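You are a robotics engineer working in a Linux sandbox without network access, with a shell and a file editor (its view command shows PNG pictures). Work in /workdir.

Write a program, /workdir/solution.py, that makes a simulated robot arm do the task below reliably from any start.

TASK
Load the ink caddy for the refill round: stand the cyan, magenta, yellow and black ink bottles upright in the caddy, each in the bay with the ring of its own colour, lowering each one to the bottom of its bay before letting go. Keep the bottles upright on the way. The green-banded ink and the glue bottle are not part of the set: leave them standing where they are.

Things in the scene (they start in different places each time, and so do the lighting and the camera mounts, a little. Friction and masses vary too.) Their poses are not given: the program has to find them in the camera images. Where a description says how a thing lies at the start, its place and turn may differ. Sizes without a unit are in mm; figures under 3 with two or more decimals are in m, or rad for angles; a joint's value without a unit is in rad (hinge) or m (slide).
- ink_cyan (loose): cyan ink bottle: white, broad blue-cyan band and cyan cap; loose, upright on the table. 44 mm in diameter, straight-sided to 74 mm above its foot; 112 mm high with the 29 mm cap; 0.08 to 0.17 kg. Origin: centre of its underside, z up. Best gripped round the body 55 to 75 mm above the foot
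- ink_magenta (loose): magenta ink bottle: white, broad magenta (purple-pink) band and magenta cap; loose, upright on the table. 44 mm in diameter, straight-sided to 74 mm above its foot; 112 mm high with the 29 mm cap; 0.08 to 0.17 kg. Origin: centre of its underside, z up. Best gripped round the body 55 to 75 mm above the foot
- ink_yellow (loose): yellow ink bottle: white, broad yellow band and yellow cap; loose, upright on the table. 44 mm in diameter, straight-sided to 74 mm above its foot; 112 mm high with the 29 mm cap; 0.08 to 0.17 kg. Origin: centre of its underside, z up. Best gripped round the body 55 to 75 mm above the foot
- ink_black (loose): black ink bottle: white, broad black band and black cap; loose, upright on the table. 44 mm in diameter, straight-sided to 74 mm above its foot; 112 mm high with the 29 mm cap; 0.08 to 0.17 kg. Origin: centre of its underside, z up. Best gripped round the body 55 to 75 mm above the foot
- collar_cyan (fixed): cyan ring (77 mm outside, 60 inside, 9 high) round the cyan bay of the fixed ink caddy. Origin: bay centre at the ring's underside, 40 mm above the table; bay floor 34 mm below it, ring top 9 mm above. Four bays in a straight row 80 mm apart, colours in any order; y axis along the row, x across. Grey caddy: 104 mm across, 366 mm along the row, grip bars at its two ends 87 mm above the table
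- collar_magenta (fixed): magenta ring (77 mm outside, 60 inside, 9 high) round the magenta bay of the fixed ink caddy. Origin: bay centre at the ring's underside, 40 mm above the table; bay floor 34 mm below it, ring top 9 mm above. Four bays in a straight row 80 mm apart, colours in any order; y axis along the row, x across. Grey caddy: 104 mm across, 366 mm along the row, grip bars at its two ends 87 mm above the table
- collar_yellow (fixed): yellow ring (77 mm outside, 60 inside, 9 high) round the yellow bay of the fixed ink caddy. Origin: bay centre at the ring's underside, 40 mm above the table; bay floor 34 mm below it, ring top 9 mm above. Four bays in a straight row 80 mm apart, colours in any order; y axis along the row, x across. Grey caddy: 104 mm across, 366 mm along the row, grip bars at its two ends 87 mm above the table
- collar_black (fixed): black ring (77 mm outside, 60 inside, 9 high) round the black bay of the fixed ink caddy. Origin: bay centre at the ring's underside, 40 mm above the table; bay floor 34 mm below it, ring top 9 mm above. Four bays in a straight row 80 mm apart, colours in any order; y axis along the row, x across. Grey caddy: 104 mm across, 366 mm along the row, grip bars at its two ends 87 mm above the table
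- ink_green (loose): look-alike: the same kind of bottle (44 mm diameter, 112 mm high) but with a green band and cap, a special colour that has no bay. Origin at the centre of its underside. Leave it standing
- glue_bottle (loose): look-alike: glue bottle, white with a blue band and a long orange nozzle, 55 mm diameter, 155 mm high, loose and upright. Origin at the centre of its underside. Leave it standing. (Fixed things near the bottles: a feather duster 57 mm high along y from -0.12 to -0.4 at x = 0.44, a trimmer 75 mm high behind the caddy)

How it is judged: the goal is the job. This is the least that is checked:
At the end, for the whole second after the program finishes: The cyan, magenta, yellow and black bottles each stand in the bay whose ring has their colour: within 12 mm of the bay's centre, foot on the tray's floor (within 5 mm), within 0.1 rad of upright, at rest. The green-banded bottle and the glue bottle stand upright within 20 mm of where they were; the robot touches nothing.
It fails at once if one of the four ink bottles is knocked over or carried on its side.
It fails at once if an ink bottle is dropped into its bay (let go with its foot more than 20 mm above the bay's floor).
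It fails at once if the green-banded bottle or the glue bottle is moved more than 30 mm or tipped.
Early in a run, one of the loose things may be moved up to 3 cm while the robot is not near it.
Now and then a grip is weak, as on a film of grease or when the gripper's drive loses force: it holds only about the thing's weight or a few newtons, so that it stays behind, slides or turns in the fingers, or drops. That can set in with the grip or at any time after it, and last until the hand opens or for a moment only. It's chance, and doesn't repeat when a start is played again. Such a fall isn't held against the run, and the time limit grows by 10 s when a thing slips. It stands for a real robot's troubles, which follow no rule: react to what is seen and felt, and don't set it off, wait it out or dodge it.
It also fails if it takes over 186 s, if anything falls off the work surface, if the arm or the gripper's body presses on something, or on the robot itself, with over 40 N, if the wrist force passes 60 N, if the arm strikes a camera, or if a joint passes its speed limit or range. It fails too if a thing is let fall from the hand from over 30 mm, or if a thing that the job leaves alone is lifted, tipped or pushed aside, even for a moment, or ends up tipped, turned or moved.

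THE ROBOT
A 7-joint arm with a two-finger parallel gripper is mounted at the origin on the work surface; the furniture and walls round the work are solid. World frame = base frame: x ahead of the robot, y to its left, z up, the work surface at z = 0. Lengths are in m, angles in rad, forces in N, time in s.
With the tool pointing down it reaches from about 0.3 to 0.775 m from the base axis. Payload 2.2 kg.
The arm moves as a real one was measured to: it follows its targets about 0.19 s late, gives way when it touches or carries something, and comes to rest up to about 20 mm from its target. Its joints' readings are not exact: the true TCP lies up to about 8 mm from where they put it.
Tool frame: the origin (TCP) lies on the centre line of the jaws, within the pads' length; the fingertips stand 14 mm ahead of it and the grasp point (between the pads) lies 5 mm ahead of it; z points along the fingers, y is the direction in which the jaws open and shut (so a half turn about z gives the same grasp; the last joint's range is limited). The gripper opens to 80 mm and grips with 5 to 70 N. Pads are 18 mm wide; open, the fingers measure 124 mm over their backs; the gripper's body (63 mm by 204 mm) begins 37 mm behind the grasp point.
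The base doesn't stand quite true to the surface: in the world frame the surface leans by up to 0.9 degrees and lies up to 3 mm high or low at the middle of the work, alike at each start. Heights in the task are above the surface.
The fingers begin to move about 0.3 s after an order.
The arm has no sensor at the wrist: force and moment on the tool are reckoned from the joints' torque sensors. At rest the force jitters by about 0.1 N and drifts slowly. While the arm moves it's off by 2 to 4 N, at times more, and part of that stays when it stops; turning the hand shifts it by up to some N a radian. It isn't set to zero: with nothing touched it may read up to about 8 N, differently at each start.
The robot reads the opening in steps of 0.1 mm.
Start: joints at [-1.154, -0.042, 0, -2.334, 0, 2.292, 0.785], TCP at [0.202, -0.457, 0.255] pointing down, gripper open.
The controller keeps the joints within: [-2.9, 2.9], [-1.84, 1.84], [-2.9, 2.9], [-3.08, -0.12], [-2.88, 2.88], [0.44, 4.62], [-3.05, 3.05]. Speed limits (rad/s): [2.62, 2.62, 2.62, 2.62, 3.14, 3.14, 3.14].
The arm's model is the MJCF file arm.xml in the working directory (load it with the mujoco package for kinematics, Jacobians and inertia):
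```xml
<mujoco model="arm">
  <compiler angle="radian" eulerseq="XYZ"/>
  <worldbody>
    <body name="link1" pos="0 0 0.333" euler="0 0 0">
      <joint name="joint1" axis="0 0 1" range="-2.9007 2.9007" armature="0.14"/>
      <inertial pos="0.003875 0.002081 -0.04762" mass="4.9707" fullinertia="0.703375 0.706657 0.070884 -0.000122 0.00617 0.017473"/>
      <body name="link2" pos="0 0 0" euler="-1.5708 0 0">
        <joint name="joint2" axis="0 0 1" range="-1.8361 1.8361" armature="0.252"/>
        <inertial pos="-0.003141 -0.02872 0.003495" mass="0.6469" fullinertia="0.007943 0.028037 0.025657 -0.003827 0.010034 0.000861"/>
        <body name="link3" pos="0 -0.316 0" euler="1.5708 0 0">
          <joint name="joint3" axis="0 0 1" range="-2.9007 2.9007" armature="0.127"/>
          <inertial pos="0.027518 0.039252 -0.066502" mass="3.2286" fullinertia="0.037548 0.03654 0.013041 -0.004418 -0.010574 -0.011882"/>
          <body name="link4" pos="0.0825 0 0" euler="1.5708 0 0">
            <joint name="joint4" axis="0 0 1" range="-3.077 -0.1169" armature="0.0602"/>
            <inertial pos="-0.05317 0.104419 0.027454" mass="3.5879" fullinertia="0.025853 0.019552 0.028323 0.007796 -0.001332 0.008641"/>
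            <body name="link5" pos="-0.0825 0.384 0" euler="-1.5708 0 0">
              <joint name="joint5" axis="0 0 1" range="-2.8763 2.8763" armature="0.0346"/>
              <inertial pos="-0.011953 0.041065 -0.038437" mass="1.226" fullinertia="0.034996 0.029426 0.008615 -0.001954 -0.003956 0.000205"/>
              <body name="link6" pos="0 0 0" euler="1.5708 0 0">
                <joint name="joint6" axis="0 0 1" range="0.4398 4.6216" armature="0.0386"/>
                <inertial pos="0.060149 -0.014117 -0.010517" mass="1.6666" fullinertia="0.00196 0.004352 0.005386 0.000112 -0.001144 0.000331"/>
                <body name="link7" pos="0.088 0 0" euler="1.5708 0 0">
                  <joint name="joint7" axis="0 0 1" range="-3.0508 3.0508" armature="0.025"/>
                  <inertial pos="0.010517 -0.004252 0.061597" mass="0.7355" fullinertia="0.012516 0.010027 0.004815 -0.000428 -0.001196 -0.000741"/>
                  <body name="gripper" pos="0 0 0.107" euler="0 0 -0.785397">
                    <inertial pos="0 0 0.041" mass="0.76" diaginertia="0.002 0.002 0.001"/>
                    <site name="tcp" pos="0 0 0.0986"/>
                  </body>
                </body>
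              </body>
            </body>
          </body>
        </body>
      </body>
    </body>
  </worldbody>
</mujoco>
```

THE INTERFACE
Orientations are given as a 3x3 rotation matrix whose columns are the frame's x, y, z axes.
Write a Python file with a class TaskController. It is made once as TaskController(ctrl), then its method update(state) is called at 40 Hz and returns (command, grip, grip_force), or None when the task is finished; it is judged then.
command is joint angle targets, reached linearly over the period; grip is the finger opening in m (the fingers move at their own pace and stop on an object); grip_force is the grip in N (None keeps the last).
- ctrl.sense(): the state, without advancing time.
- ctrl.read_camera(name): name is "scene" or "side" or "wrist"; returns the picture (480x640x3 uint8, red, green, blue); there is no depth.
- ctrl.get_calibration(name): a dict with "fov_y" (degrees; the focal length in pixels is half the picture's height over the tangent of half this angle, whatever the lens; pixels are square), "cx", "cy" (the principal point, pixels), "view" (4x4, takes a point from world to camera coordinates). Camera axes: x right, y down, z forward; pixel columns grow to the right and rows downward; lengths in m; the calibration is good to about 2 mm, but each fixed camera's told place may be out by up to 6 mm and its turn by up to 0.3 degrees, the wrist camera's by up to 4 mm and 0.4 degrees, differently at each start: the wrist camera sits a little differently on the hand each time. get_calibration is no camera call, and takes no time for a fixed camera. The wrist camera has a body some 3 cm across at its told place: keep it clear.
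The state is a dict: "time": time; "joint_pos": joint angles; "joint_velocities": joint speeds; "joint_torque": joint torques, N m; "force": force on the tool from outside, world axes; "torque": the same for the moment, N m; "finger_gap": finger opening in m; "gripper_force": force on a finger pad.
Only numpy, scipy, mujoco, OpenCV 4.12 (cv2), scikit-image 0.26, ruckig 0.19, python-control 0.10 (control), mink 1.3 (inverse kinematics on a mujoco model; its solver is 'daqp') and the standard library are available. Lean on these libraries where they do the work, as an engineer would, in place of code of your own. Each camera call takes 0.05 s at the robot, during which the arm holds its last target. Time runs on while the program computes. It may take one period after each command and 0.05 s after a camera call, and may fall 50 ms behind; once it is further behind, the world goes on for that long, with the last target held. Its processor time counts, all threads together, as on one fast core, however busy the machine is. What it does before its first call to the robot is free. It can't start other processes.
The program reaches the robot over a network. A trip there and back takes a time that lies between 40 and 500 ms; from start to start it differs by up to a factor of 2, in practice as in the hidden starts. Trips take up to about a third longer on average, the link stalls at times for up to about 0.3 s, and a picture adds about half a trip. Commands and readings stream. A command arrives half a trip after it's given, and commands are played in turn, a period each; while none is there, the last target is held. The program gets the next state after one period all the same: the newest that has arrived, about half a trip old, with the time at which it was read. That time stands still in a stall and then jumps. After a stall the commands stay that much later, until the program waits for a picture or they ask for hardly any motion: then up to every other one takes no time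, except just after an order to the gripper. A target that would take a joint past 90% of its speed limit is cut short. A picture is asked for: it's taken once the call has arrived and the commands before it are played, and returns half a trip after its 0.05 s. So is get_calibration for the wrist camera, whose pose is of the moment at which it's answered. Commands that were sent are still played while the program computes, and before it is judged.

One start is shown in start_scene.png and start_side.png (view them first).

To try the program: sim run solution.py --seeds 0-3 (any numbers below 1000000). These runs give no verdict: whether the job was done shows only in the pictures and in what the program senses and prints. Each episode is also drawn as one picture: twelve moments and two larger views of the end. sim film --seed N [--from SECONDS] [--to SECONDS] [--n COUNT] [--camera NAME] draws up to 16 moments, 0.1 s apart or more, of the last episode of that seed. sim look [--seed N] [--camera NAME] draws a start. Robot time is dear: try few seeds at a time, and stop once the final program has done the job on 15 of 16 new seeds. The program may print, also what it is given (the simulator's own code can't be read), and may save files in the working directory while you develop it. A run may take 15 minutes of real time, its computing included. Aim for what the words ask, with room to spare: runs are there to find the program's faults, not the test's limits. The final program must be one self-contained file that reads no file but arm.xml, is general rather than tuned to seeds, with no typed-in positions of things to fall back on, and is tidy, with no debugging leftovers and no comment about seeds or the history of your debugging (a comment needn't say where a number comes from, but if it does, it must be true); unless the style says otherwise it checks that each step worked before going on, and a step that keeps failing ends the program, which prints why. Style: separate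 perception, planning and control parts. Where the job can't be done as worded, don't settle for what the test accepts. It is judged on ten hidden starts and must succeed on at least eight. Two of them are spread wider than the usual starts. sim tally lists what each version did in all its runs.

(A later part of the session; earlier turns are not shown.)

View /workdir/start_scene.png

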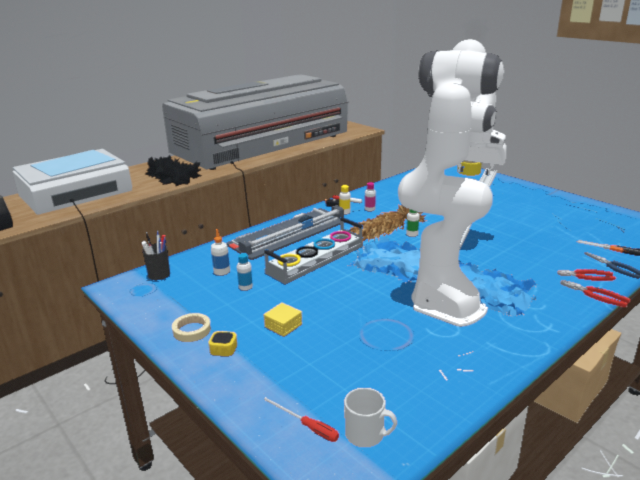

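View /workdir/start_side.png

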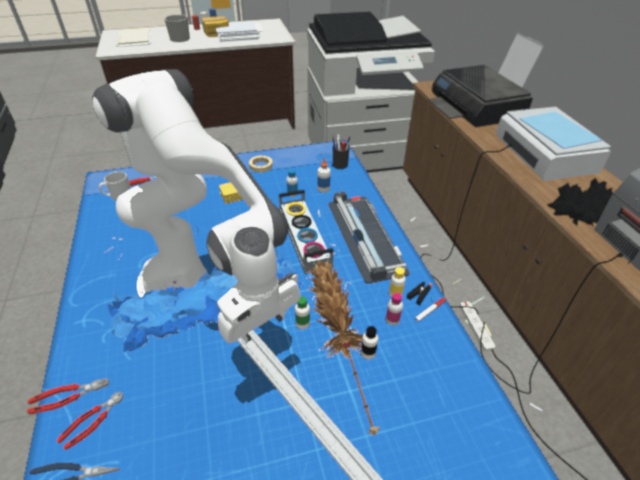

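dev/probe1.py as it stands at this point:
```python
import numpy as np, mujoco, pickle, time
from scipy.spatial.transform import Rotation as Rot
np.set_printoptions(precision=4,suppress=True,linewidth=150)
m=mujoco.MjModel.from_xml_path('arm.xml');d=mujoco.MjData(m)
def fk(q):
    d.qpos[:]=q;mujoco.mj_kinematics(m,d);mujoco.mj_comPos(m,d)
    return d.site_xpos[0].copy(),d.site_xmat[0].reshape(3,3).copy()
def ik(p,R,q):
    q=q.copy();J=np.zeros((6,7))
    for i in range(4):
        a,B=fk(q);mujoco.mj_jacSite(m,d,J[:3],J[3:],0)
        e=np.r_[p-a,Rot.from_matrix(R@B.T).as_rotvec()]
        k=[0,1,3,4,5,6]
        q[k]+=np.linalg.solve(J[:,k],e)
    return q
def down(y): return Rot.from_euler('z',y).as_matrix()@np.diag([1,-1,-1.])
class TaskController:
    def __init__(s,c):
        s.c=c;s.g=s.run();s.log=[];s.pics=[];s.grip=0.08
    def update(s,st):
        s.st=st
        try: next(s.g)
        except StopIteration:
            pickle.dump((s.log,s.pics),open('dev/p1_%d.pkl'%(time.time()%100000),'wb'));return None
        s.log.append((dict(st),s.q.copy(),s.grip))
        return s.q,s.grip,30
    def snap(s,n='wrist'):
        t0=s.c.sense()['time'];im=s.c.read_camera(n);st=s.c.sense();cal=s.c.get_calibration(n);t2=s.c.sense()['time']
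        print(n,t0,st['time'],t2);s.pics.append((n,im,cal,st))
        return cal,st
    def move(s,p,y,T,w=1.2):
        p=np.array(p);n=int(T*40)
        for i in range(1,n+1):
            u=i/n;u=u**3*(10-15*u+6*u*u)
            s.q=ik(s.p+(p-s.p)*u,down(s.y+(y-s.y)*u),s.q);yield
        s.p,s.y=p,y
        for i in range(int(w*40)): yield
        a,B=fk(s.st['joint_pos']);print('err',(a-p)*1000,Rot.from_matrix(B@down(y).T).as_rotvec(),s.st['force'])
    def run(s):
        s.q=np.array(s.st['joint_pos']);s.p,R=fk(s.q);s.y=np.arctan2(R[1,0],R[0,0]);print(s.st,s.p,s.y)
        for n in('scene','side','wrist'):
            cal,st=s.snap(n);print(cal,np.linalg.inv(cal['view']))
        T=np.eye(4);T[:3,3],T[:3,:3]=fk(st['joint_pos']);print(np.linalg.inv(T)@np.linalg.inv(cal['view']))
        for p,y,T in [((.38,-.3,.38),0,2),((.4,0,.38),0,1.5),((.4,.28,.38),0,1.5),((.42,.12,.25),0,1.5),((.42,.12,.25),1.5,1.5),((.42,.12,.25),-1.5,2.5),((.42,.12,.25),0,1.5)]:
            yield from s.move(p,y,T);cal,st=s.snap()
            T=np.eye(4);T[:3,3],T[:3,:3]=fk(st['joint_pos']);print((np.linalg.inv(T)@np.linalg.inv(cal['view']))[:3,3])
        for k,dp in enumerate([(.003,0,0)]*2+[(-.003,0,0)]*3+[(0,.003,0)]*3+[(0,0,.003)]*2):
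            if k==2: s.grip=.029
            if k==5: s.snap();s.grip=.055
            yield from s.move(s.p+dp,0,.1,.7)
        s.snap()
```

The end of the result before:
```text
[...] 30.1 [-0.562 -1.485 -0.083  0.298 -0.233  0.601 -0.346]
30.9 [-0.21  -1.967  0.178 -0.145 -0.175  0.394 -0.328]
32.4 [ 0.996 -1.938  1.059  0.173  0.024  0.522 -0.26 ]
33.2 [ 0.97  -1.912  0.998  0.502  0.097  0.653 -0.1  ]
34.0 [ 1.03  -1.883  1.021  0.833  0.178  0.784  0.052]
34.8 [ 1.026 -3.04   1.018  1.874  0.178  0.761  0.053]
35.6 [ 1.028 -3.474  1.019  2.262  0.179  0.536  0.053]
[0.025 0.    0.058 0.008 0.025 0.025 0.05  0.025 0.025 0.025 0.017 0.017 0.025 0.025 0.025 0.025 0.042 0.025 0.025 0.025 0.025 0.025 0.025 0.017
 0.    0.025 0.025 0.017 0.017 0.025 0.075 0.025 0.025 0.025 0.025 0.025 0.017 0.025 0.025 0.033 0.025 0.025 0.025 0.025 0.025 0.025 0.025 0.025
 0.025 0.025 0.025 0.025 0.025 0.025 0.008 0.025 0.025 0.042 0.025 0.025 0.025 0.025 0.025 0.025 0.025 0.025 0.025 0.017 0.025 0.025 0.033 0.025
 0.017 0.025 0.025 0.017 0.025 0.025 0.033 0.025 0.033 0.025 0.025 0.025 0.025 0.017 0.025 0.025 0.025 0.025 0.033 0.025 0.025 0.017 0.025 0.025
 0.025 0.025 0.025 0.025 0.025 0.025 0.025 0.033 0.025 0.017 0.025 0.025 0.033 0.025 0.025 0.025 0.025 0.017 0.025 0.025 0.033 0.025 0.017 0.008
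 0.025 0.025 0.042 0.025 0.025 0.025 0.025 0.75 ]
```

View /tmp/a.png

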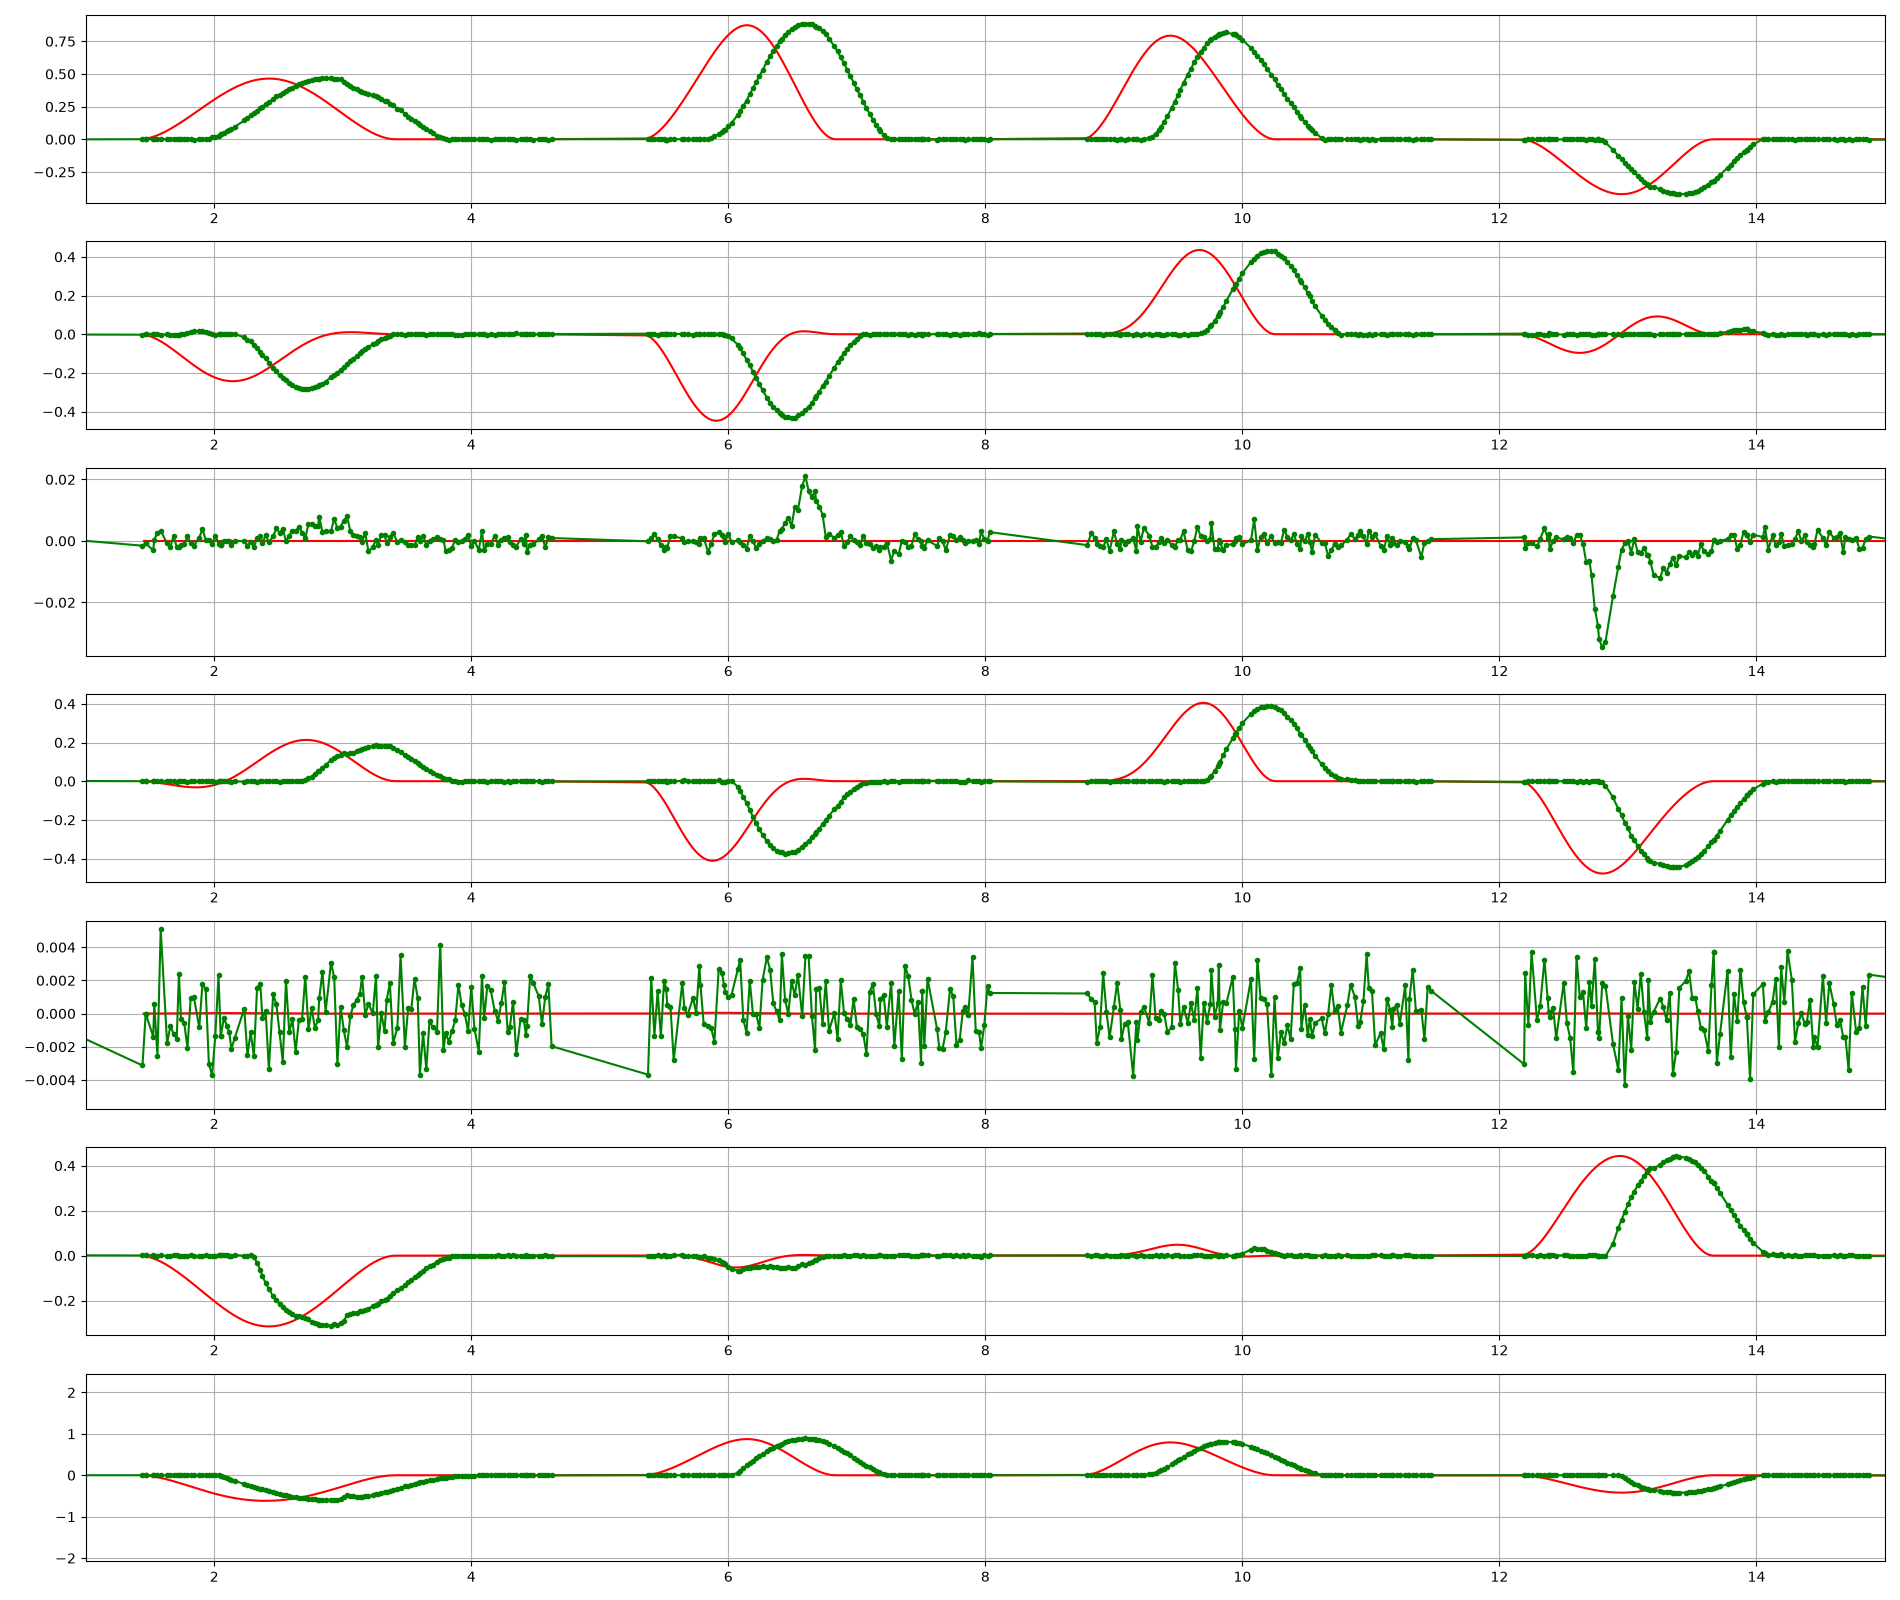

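```bash
cd /workdir; python3 - <<'E'
import numpy as np,pickle,glob
log,pics=pickle.load(open(glob.glob('dev/p1_*')[0],'rb'))
def bp(i,u,v,z):
    c=pics[i][2];f=240/np.tan(np.radians(c['fov_y']/2));T=np.linalg.inv(c['view']);r=T[:3,:3]@[(u-c['cx'])/f,(v-c['cy'])/f,1];return (T[:3,3]+r*(z-T[2,3])/r[2]).round(4)
print(bp(5,326.5,53,.112),bp(3,250,12,.112),bp(3,360,5,.112),bp(3,323,266,.155))
for uv in [(317,165),(328,170),(319,321),(378,293),(404,295),(390,318),(366,337),(297,321),(322,160),(359,165),(351,339),(401,279),(411,303),(319,341),(307,169),(349,150)]: print(uv,bp(1,*uv,.112))
E
python3 - <<'E'
s=open('/workdir/dev/probe1.py').read()
s=s[:s.index("        for n in('scene'")].replace('p1_','p2_')
s=s.replace("def down(y): return Rot.from_euler('z',y).as_matrix()","def down(y): return Rot.from_euler('ZY',[np.real(y),-np.imag(y)]).as_matrix()")
s+='''        s.snap()
        for a,T in ((-.6,1.6),(0,1.),(.6,1.)):
            yield from s.move((.5*np.cos(a),.5*np.sin(a),.42),a+.3j,T,.6);s.snap()
'''
open('/workdir/dev/base2.py','w').write(s)
E
```

```text
[0.5116 0.269  0.112 ] [ 0.5302 -0.2529  0.112 ] [ 0.5338 -0.3398  0.112 ] [ 0.3294 -0.3077  0.155 ]
(317, 165) [0.5373 0.3834 0.112 ]
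(328, 170) [0.5706 0.3364 0.112 ]
(319, 321) [ 0.3442 -0.3782  0.112 ]
(378, 293) [ 0.5373 -0.3259  0.112 ]
(404, 295) [ 0.6078 -0.3534  0.112 ]
(390, 318) [ 0.5376 -0.421   0.112 ]
(366, 337) [ 0.4522 -0.4633  0.112 ]
(297, 321) [ 0.2854 -0.3619  0.112 ]
(322, 160) [0.5667 0.4141 0.112 ]
(359, 165) [0.7016 0.3373 0.112 ]
(351, 339) [ 0.4114 -0.4587  0.112 ]
(401, 279) [ 0.6239 -0.2921  0.112 ]
(411, 303) [ 0.6155 -0.3868  0.112 ]
(319, 341) [ 0.3273 -0.442   0.112 ]
(307, 169) [0.4913 0.3661 0.112 ]
(349, 150) [0.6976 0.4588 0.112 ]
```

```bash
cd /workdir; cp dev/base2.py dev/probe2.py; cat >> dev/probe2.py <<'E'
        for p,y,T in [((.5116,.269,.21),0,1.5),((.5116,.269,.155),0,.8),((.5116,.269,.17),1.57,1.5),((.5116,.269,.17),-1.3,2.5),((.5116,.269,.25),0,1.5)]:
            yield from s.move(p,y,T,.7);s.snap()
        rng=np.random.default_rng(0)
        def wiggle(T):
            q0=s.q.copy();w=rng.uniform(1.2,3,7);w2=rng.uniform(4,8,7);A=np.array([.05,.05,.05,.06,.12,.12,.12])
            for i in range(T*40):
                t=i/40;e=min(1,t,T-t-.025);s.q=q0+e*A*(np.sin(w*t)+.3*np.sin(w2*t));yield
        yield from wiggle(10)
        for p,y,T in [((.53,-.253,.25),0,2),((.53,-.253,.17),0,1),((.534,-.34,.17),0,1),((.6,-.3,.17),0,1),((.6,-.3,.3),0,1)]:
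            yield from s.move(p,y,T,.7);s.snap()
        yield from wiggle(9)
        yield from s.move((.38,.05,.24),0,1.6,.2)
        yield from wiggle(9)
E
sim run dev/probe2.py --seeds 1 | tail -5; sleep 1; sim run dev/base2.py --seeds 0 | tail -1; sleep 1; sim run dev/base2.py --seeds 2 | tail -1; sleep 1; sim run dev/base2.py --seeds 4 | tail -1; sleep 1; sim run dev/base2.py --seeds 5 | tail -1; ls dev
python3 -c "
import cv2,numpy as np,pickle,glob
F=sorted(glob.glob('dev/p2_*'))
P=[pickle.load(open(f,'rb'))[1] for f in F]
I=[p[1][:,:,::-1] for p in P[0][4:]]
cv2.imwrite('/tmp/a.png',np.vstack([np.hstack(I[0:3]),np.hstack(I[3:6]),np.hstack(I[6:9])]))
cv2.imwrite('/tmp/b.png',np.vstack([np.hstack([p[1][:,:,::-1] for p in x[3:0:-1]]) for x in P]))
for x in P: print({k:v for k,v in x[0][2].items() if k!='view'})
"
```

View /tmp/a.png

View /tmp/b.png

```text
    err [ 3.1077  0.0955 -4.4369] [-0.0021 -0.0136  0.0195] [ 2.6622  3.1818 -2.6556]
    wrist 44.9083 45.3083 45.5583
    err [13.0981 -5.9374 -1.9872] [0.0051 0.0327 0.016 ] [ 1.8104  5.1111 -0.4009]
seed 1 drawn, picture: /workdir/pics/film_2_1.png
1 run
1 run
1 run
1 run
1 run
base2.py
p1_15521.pkl
p2_16659.pkl
p2_16671.pkl
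p2_16684.pkl
p2_16696.pkl
p2_16711.pkl
probe1.py
probe2.py
{'fov_y': 65.98173698784959, 'cx': 320.6889259686179, 'cy': 245.9440510699623}
{'fov_y': 65.98173698784959, 'cx': 320.6889259686179, 'cy': 245.9440510699623}
{'fov_y': 65.98173698784959, 'cx': 320.6889259686179, 'cy': 245.9440510699623}
{'fov_y': 65.98173698784959, 'cx': 320.6889259686179, 'cy': 245.9440510699623}
{'fov_y': 65.98173698784959, 'cx': 320.6889259686179, 'cy': 245.9440510699623}
```

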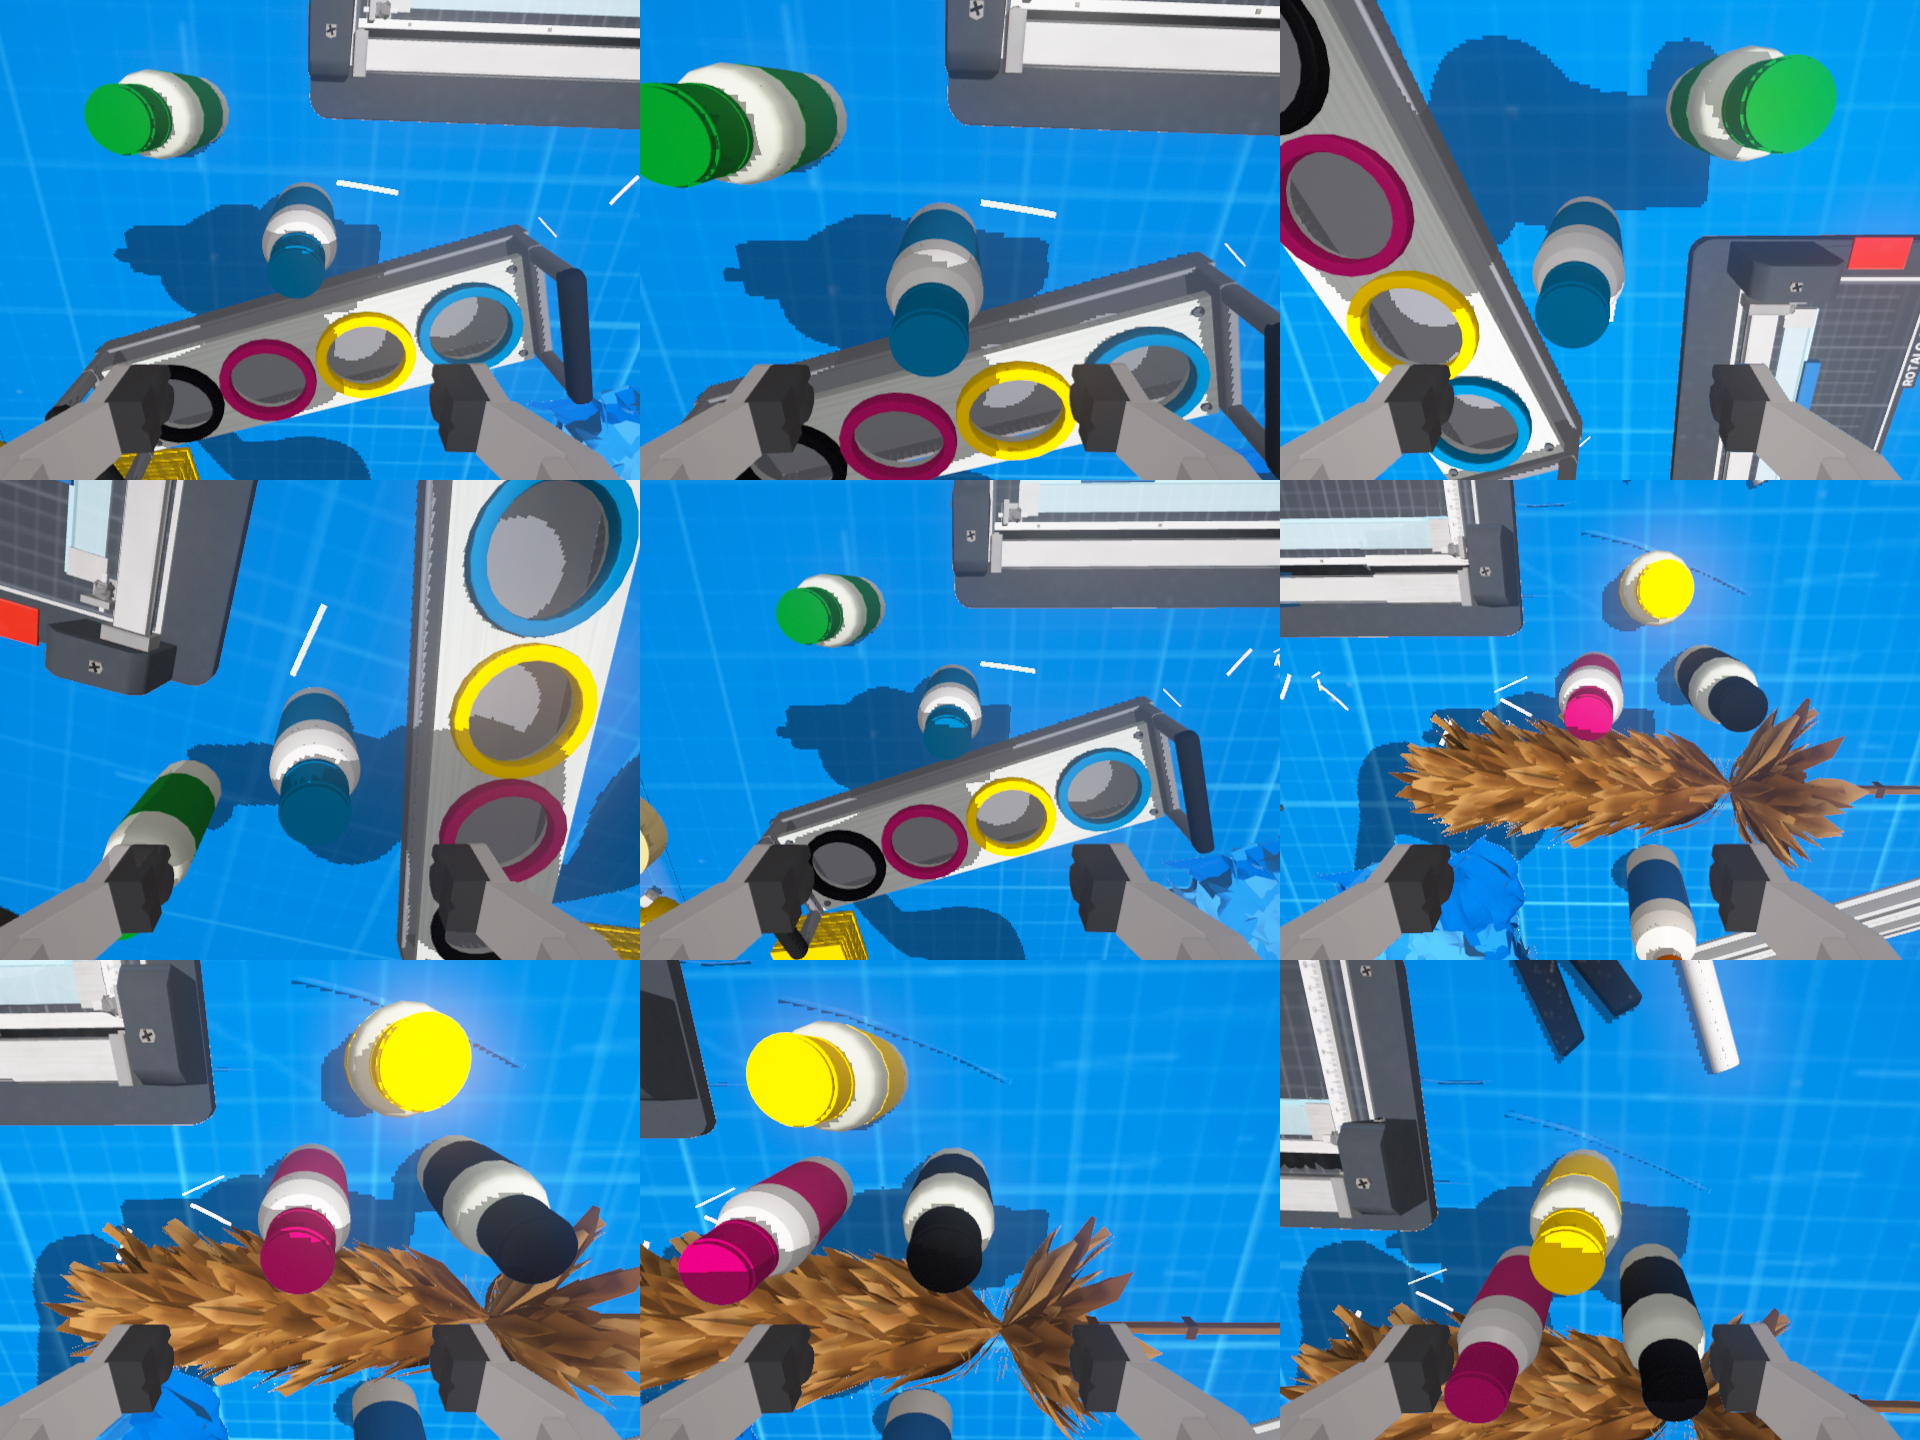

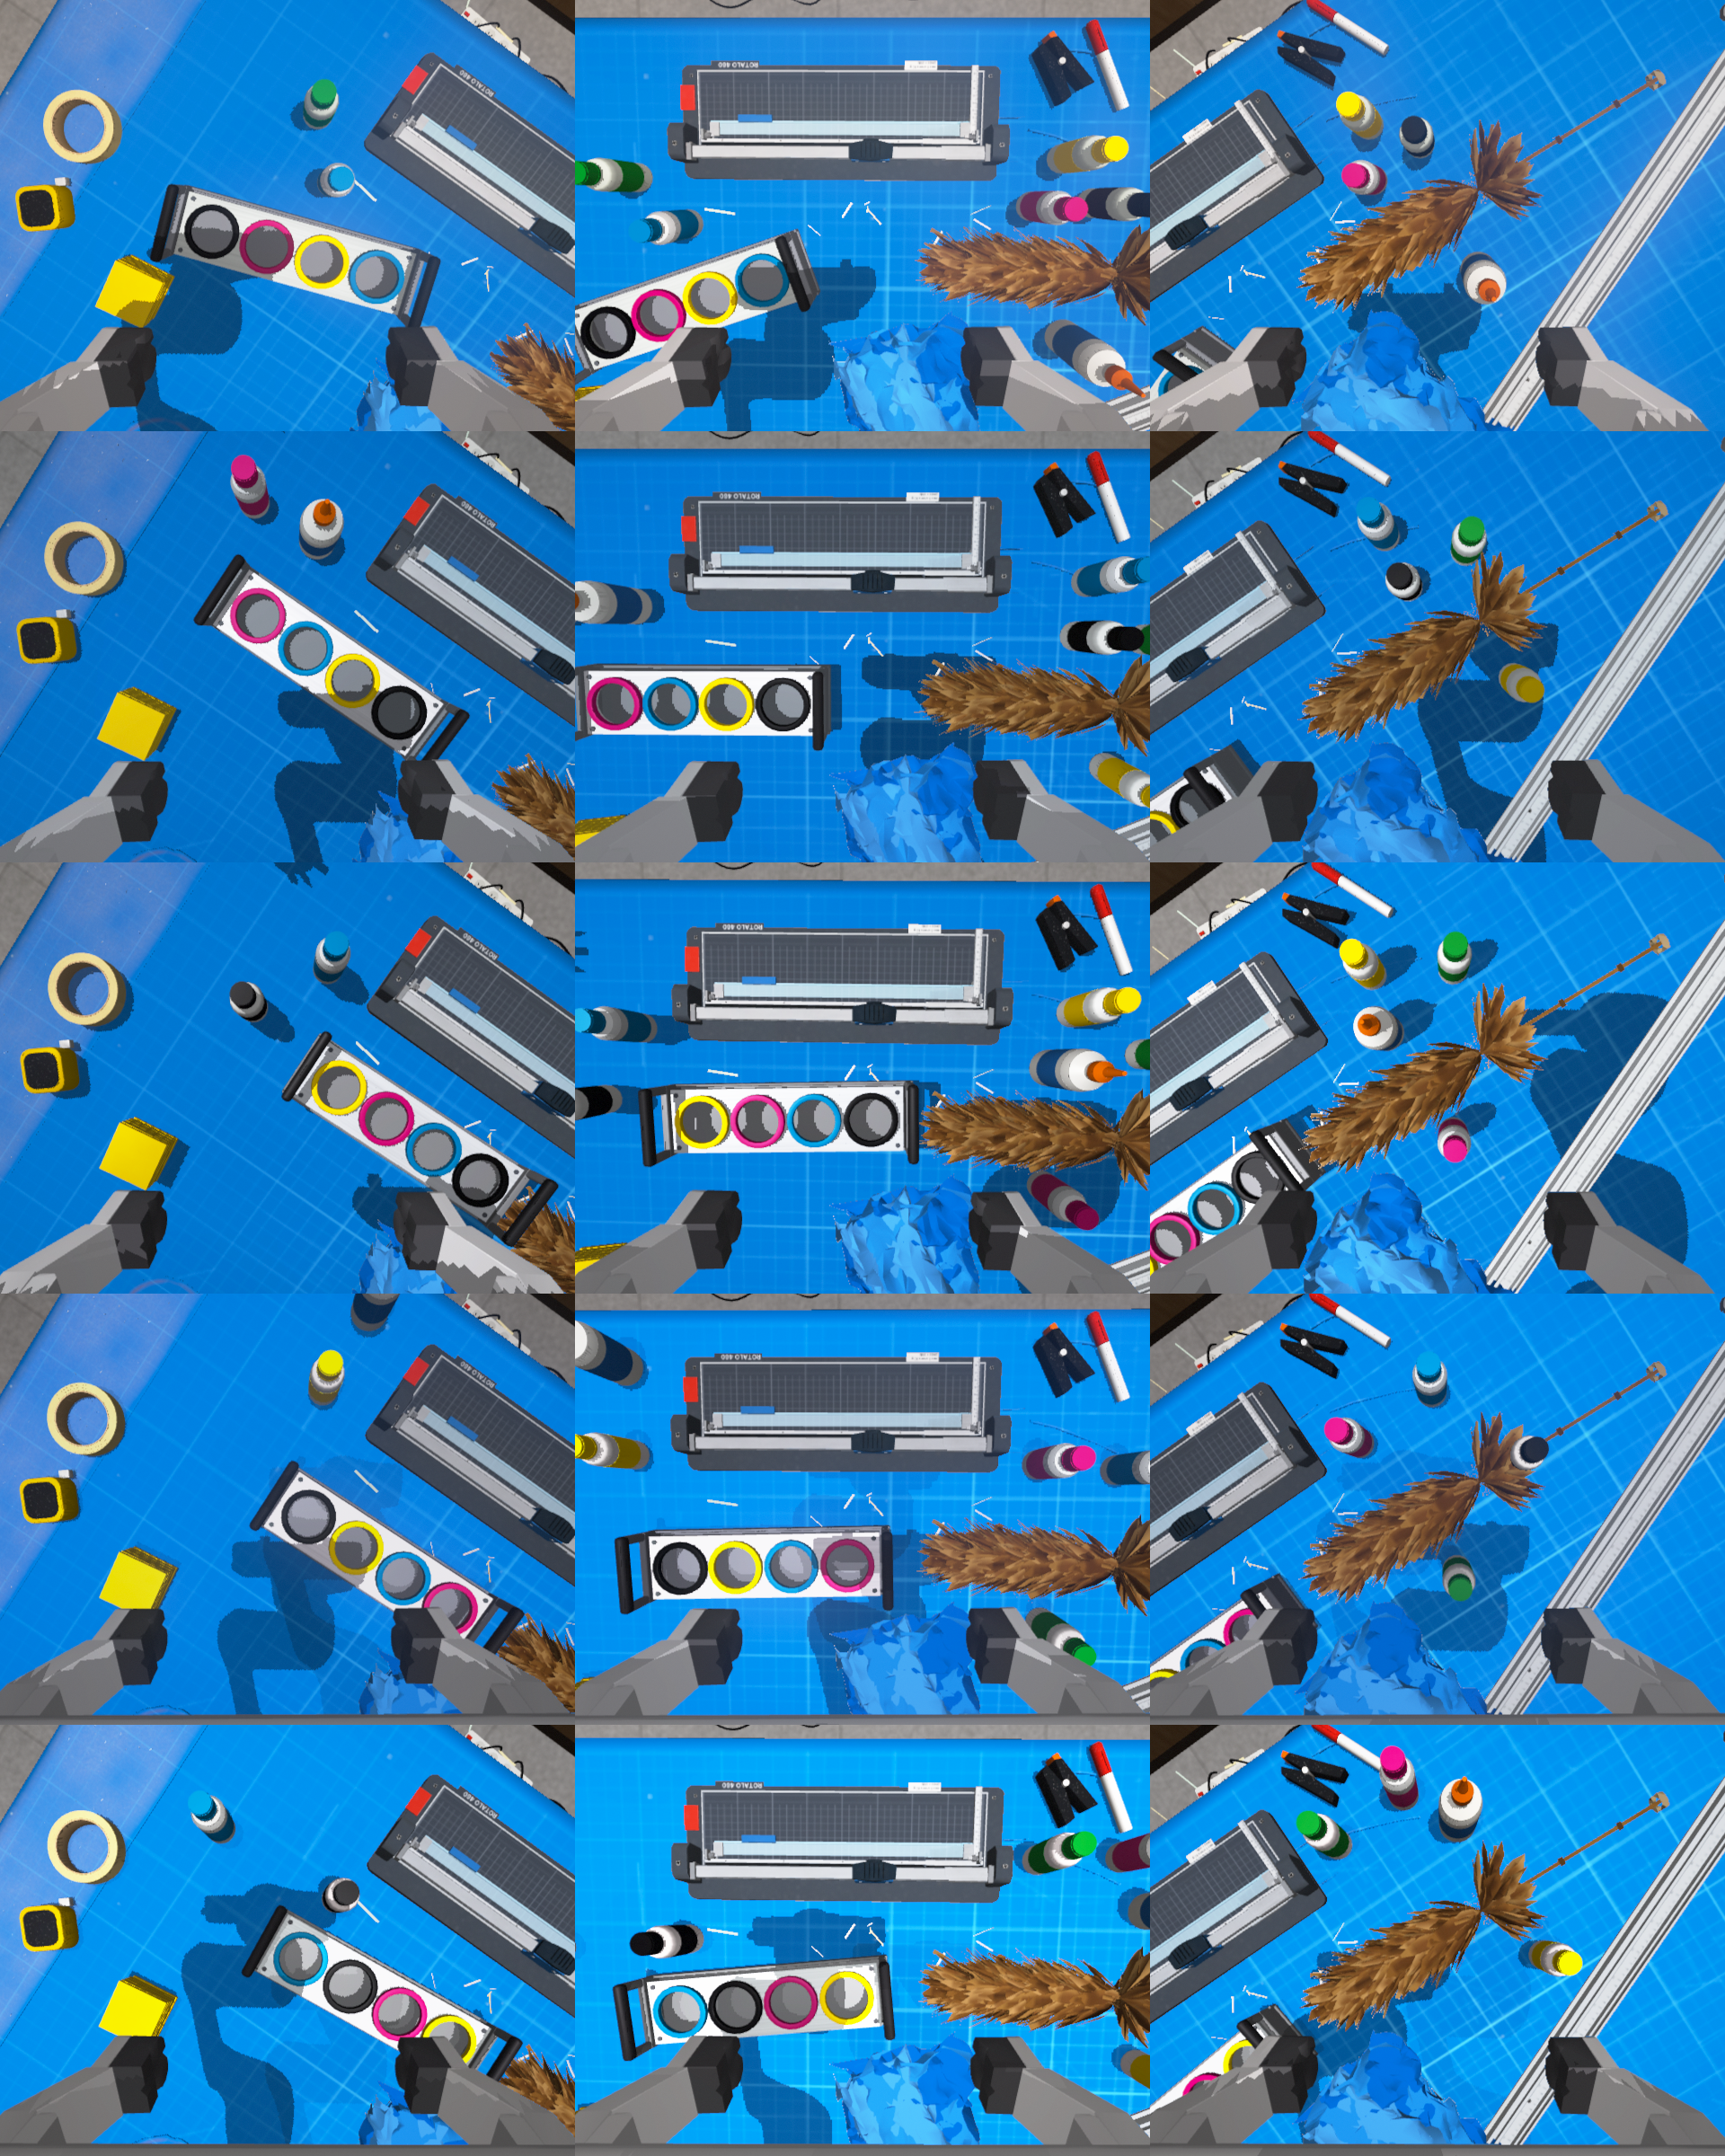

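```bash
cd /workdir; cat > dev/ident.py <<'E'
import numpy as np,pickle,glob,mujoco
from scipy.signal import savgol_filter as sg
import matplotlib; matplotlib.use('Agg'); import matplotlib.pyplot as P
np.set_printoptions(precision=3,suppress=True,linewidth=150)
m=mujoco.MjModel.from_xml_path('arm.xml');d=mujoco.MjData(m);m.opt.gravity[:]=0
log,pics=pickle.load(open(sorted(glob.glob('dev/p2_*'))[0],'rb'))
t=np.array([l[0]['time'] for l in log]);q=np.array([l[0]['joint_pos'] for l in log]);c=np.array([l[1] for l in log]);TQ=np.array([l[0]['joint_torque'] for l in log])
br=[1]+[i for i in range(2,len(t)) if t[i]-t[i-1]>.55]+[len(t)]
from scipy.interpolate import CubicSpline
segs=[]
for a,b in zip(br[:-1],br[1:]):
    o=t[a:b]-np.arange(b-a)*.025;tc=np.median(o)+np.arange(b-a)*.025
    u,i=np.unique(t[a:b],return_index=True);Q=CubicSpline(u,q[a:b][i])(tc)
    V=sg(Q,7,3,1,.025,axis=0);A=sg(Q,9,3,2,.025,axis=0);Js=[];I=[]
    for k in range(len(Q)):
        d.qpos[:]=Q[k];d.qvel[:]=V[k];d.qacc[:]=A[k];mujoco.mj_inverse(m,d);j=np.zeros((6,7));mujoco.mj_jacSite(m,d,j[:3],j[3:],0);Js.append(j);I.append(d.qfrc_inverse.copy())
    segs.append(dict(t=tc,Q=Q,V=V,J=np.array(Js),I=np.array(I),C=c[a:b],dl=.3,A=A,TQ=TQ[a:b]))
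def rows(s,dl):
    E=np.array([np.interp(s['t']-dl,s['t'],s['C'][:,j]) for j in range(7)]).T-s['Q'];J=s['J'];V=s['V']
    JJ=lambda sl,x:np.einsum('nij,nik,nk->nj',J[:,sl],J[:,sl],x)[:,:,None]
    dg=lambda x:x[:,:,None]*np.eye(7)
    X=np.concatenate([dg(E),JJ(slice(0,3),E),JJ(slice(3,6),E),-dg(V),-JJ(slice(0,3),V),-JJ(slice(3,6),V),-dg(np.sign(V)),-dg(V*0+1),-s['I'][:,:,None]],2)
    return X,abs(V)>.015
th=np.r_[40,30,50,25,35,25,10,400,15,4,6,5,5,3,2,1,37,2,.6,1.5,.6,1.4,.8,.87,.43,np.zeros(7),1]
for it in range(25):
    for s in segs:
        if it<25:
            D=np.arange(.24,.6,.004);e=[]
            for dl in D:
                X,k=rows(s,dl);e.append(np.abs(X[k]@th).mean())
            s['dl']=D[np.argmin(e)];s['e']=min(e)
    X=np.concatenate([(lambda X,k:X[k])(*rows(s,s['dl'])) for s in segs])
    for _ in range(4):
        w=1/np.sqrt(1+(X@th/.1)**2);fr=np.ones(len(th),bool);fr[[0,1,2,3,4,5,6] if it<20 else [0,2,4,5]]=False
        th[fr]=np.linalg.lstsq(X[:,fr]*w[:,None],-(X[:,~fr]@th[~fr])*w,rcond=None)[0]
print('Kq',th[:7],'Kx',th[7:9],'\nDq',th[9:16],'Dx',th[16:18],'\nf',th[18:25],'\nb',th[25:32],th[32]);print([(round(s['dl'],3),round(s['e'],2)) for s in segs])
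f,a=P.subplots(2,4,figsize=(19,10));a=a.ravel();t2=th.copy();t2[18:32]=0
for s in segs:
    X,k=rows(s,s['dl'])
    for j in range(7): a[j].plot(s['V'][:,j],(X@t2)[:,j],'.',ms=2);a[j].set_xlim(-.4,.4);a[j].set_ylim(-3.5,3.5);a[j].grid(True)
P.tight_layout();P.savefig('/tmp/a.png')
E
python3 dev/ident.py
cat > /tmp/dist.py <<'E'
import cv2,numpy as np,pickle,glob
from scipy.optimize import least_squares
from scipy.ndimage import map_coordinates as mc
F=sorted(glob.glob('dev/p2_*'));P=[pickle.load(open(f,'rb'))[1] for f in F]
c=P[0][0][2];f=240/np.tan(np.radians(c['fov_y']/2));C=np.array([c['cx'],c['cy']])
for x in P:
    im=x[2][1].astype(float);g=im[:45,:,2]-im[:45,:,0];pts=[]
    for u in range(2,638):
        dd=np.diff(g[:,u]);k=np.argmax(dd[2:-2])+2;w=np.clip(dd[k-2:k+3],0,None);pts.append((u,k+.5+(w@np.arange(-2,3))/w.sum()))
    p=(np.array(pts)-C)/f
    def r(a):
        u=p*(1+a[0]*(p**2).sum(1))[:,None];return (u[:,1]-a[1]-a[2]*u[:,0])*f
    o=least_squares(r,[0,-.6,0],loss='soft_l1',f_scale=.3);print(o.x,np.median(abs(o.fun)))
E
python3 /tmp/dist.py
```

View /tmp/a.png

```text
Kq [40.     9.857 50.     4.142 35.    25.    -0.091] Kx [29.602  0.331] 
Dq [3.903 1.711 5.425 0.824 4.248 2.687 0.006] Dx [1.811 0.024] 
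f [0.285 0.175 0.16  0.131 0.438 0.547 0.002] 
b [-0.115 -0.227  0.077  0.03   0.114 -0.13   0.001] 0.153701746511846
[(np.float64(0.364), np.float64(0.07)), (np.float64(0.38), np.float64(0.12)), (np.float64(0.368), np.float64(0.09)), (np.float64(0.376), np.float64(0.08)), (np.float64(0.348), np.float64(0.09)), (np.float64(0.344), np.float64(0.01)), (np.float64(0.372), np.float64(0.01)), (np.float64(0.356), np.float64(0.02)), (np.float64(0.44), np.float64(0.17)), (np.float64(0.348), np.float64(0.12)), (np.float64(0.38), np.float64(0.03)), (np.float64(0.36), np.float64(0.05)), (np.float64(0.348), np.float64(0.14)), (np.float64(0.376), np.float64(0.1))]
[ 1.06843456e-03 -6.13610473e-01 -4.38456302e-04] 0.03235852123600558
[-7.69094062e-05 -6.13266789e-01  1.67883872e-06] 0.024686735685649174
[-0.00067664 -0.61112859  0.00524518] 0.13029408845076243
[ 4.54810248e-04 -6.17737360e-01 -2.51792907e-03] 0.12294374081129908
[ 2.26840742e-04 -6.24382397e-01  3.65885851e-03] 0.11878372419443206
```

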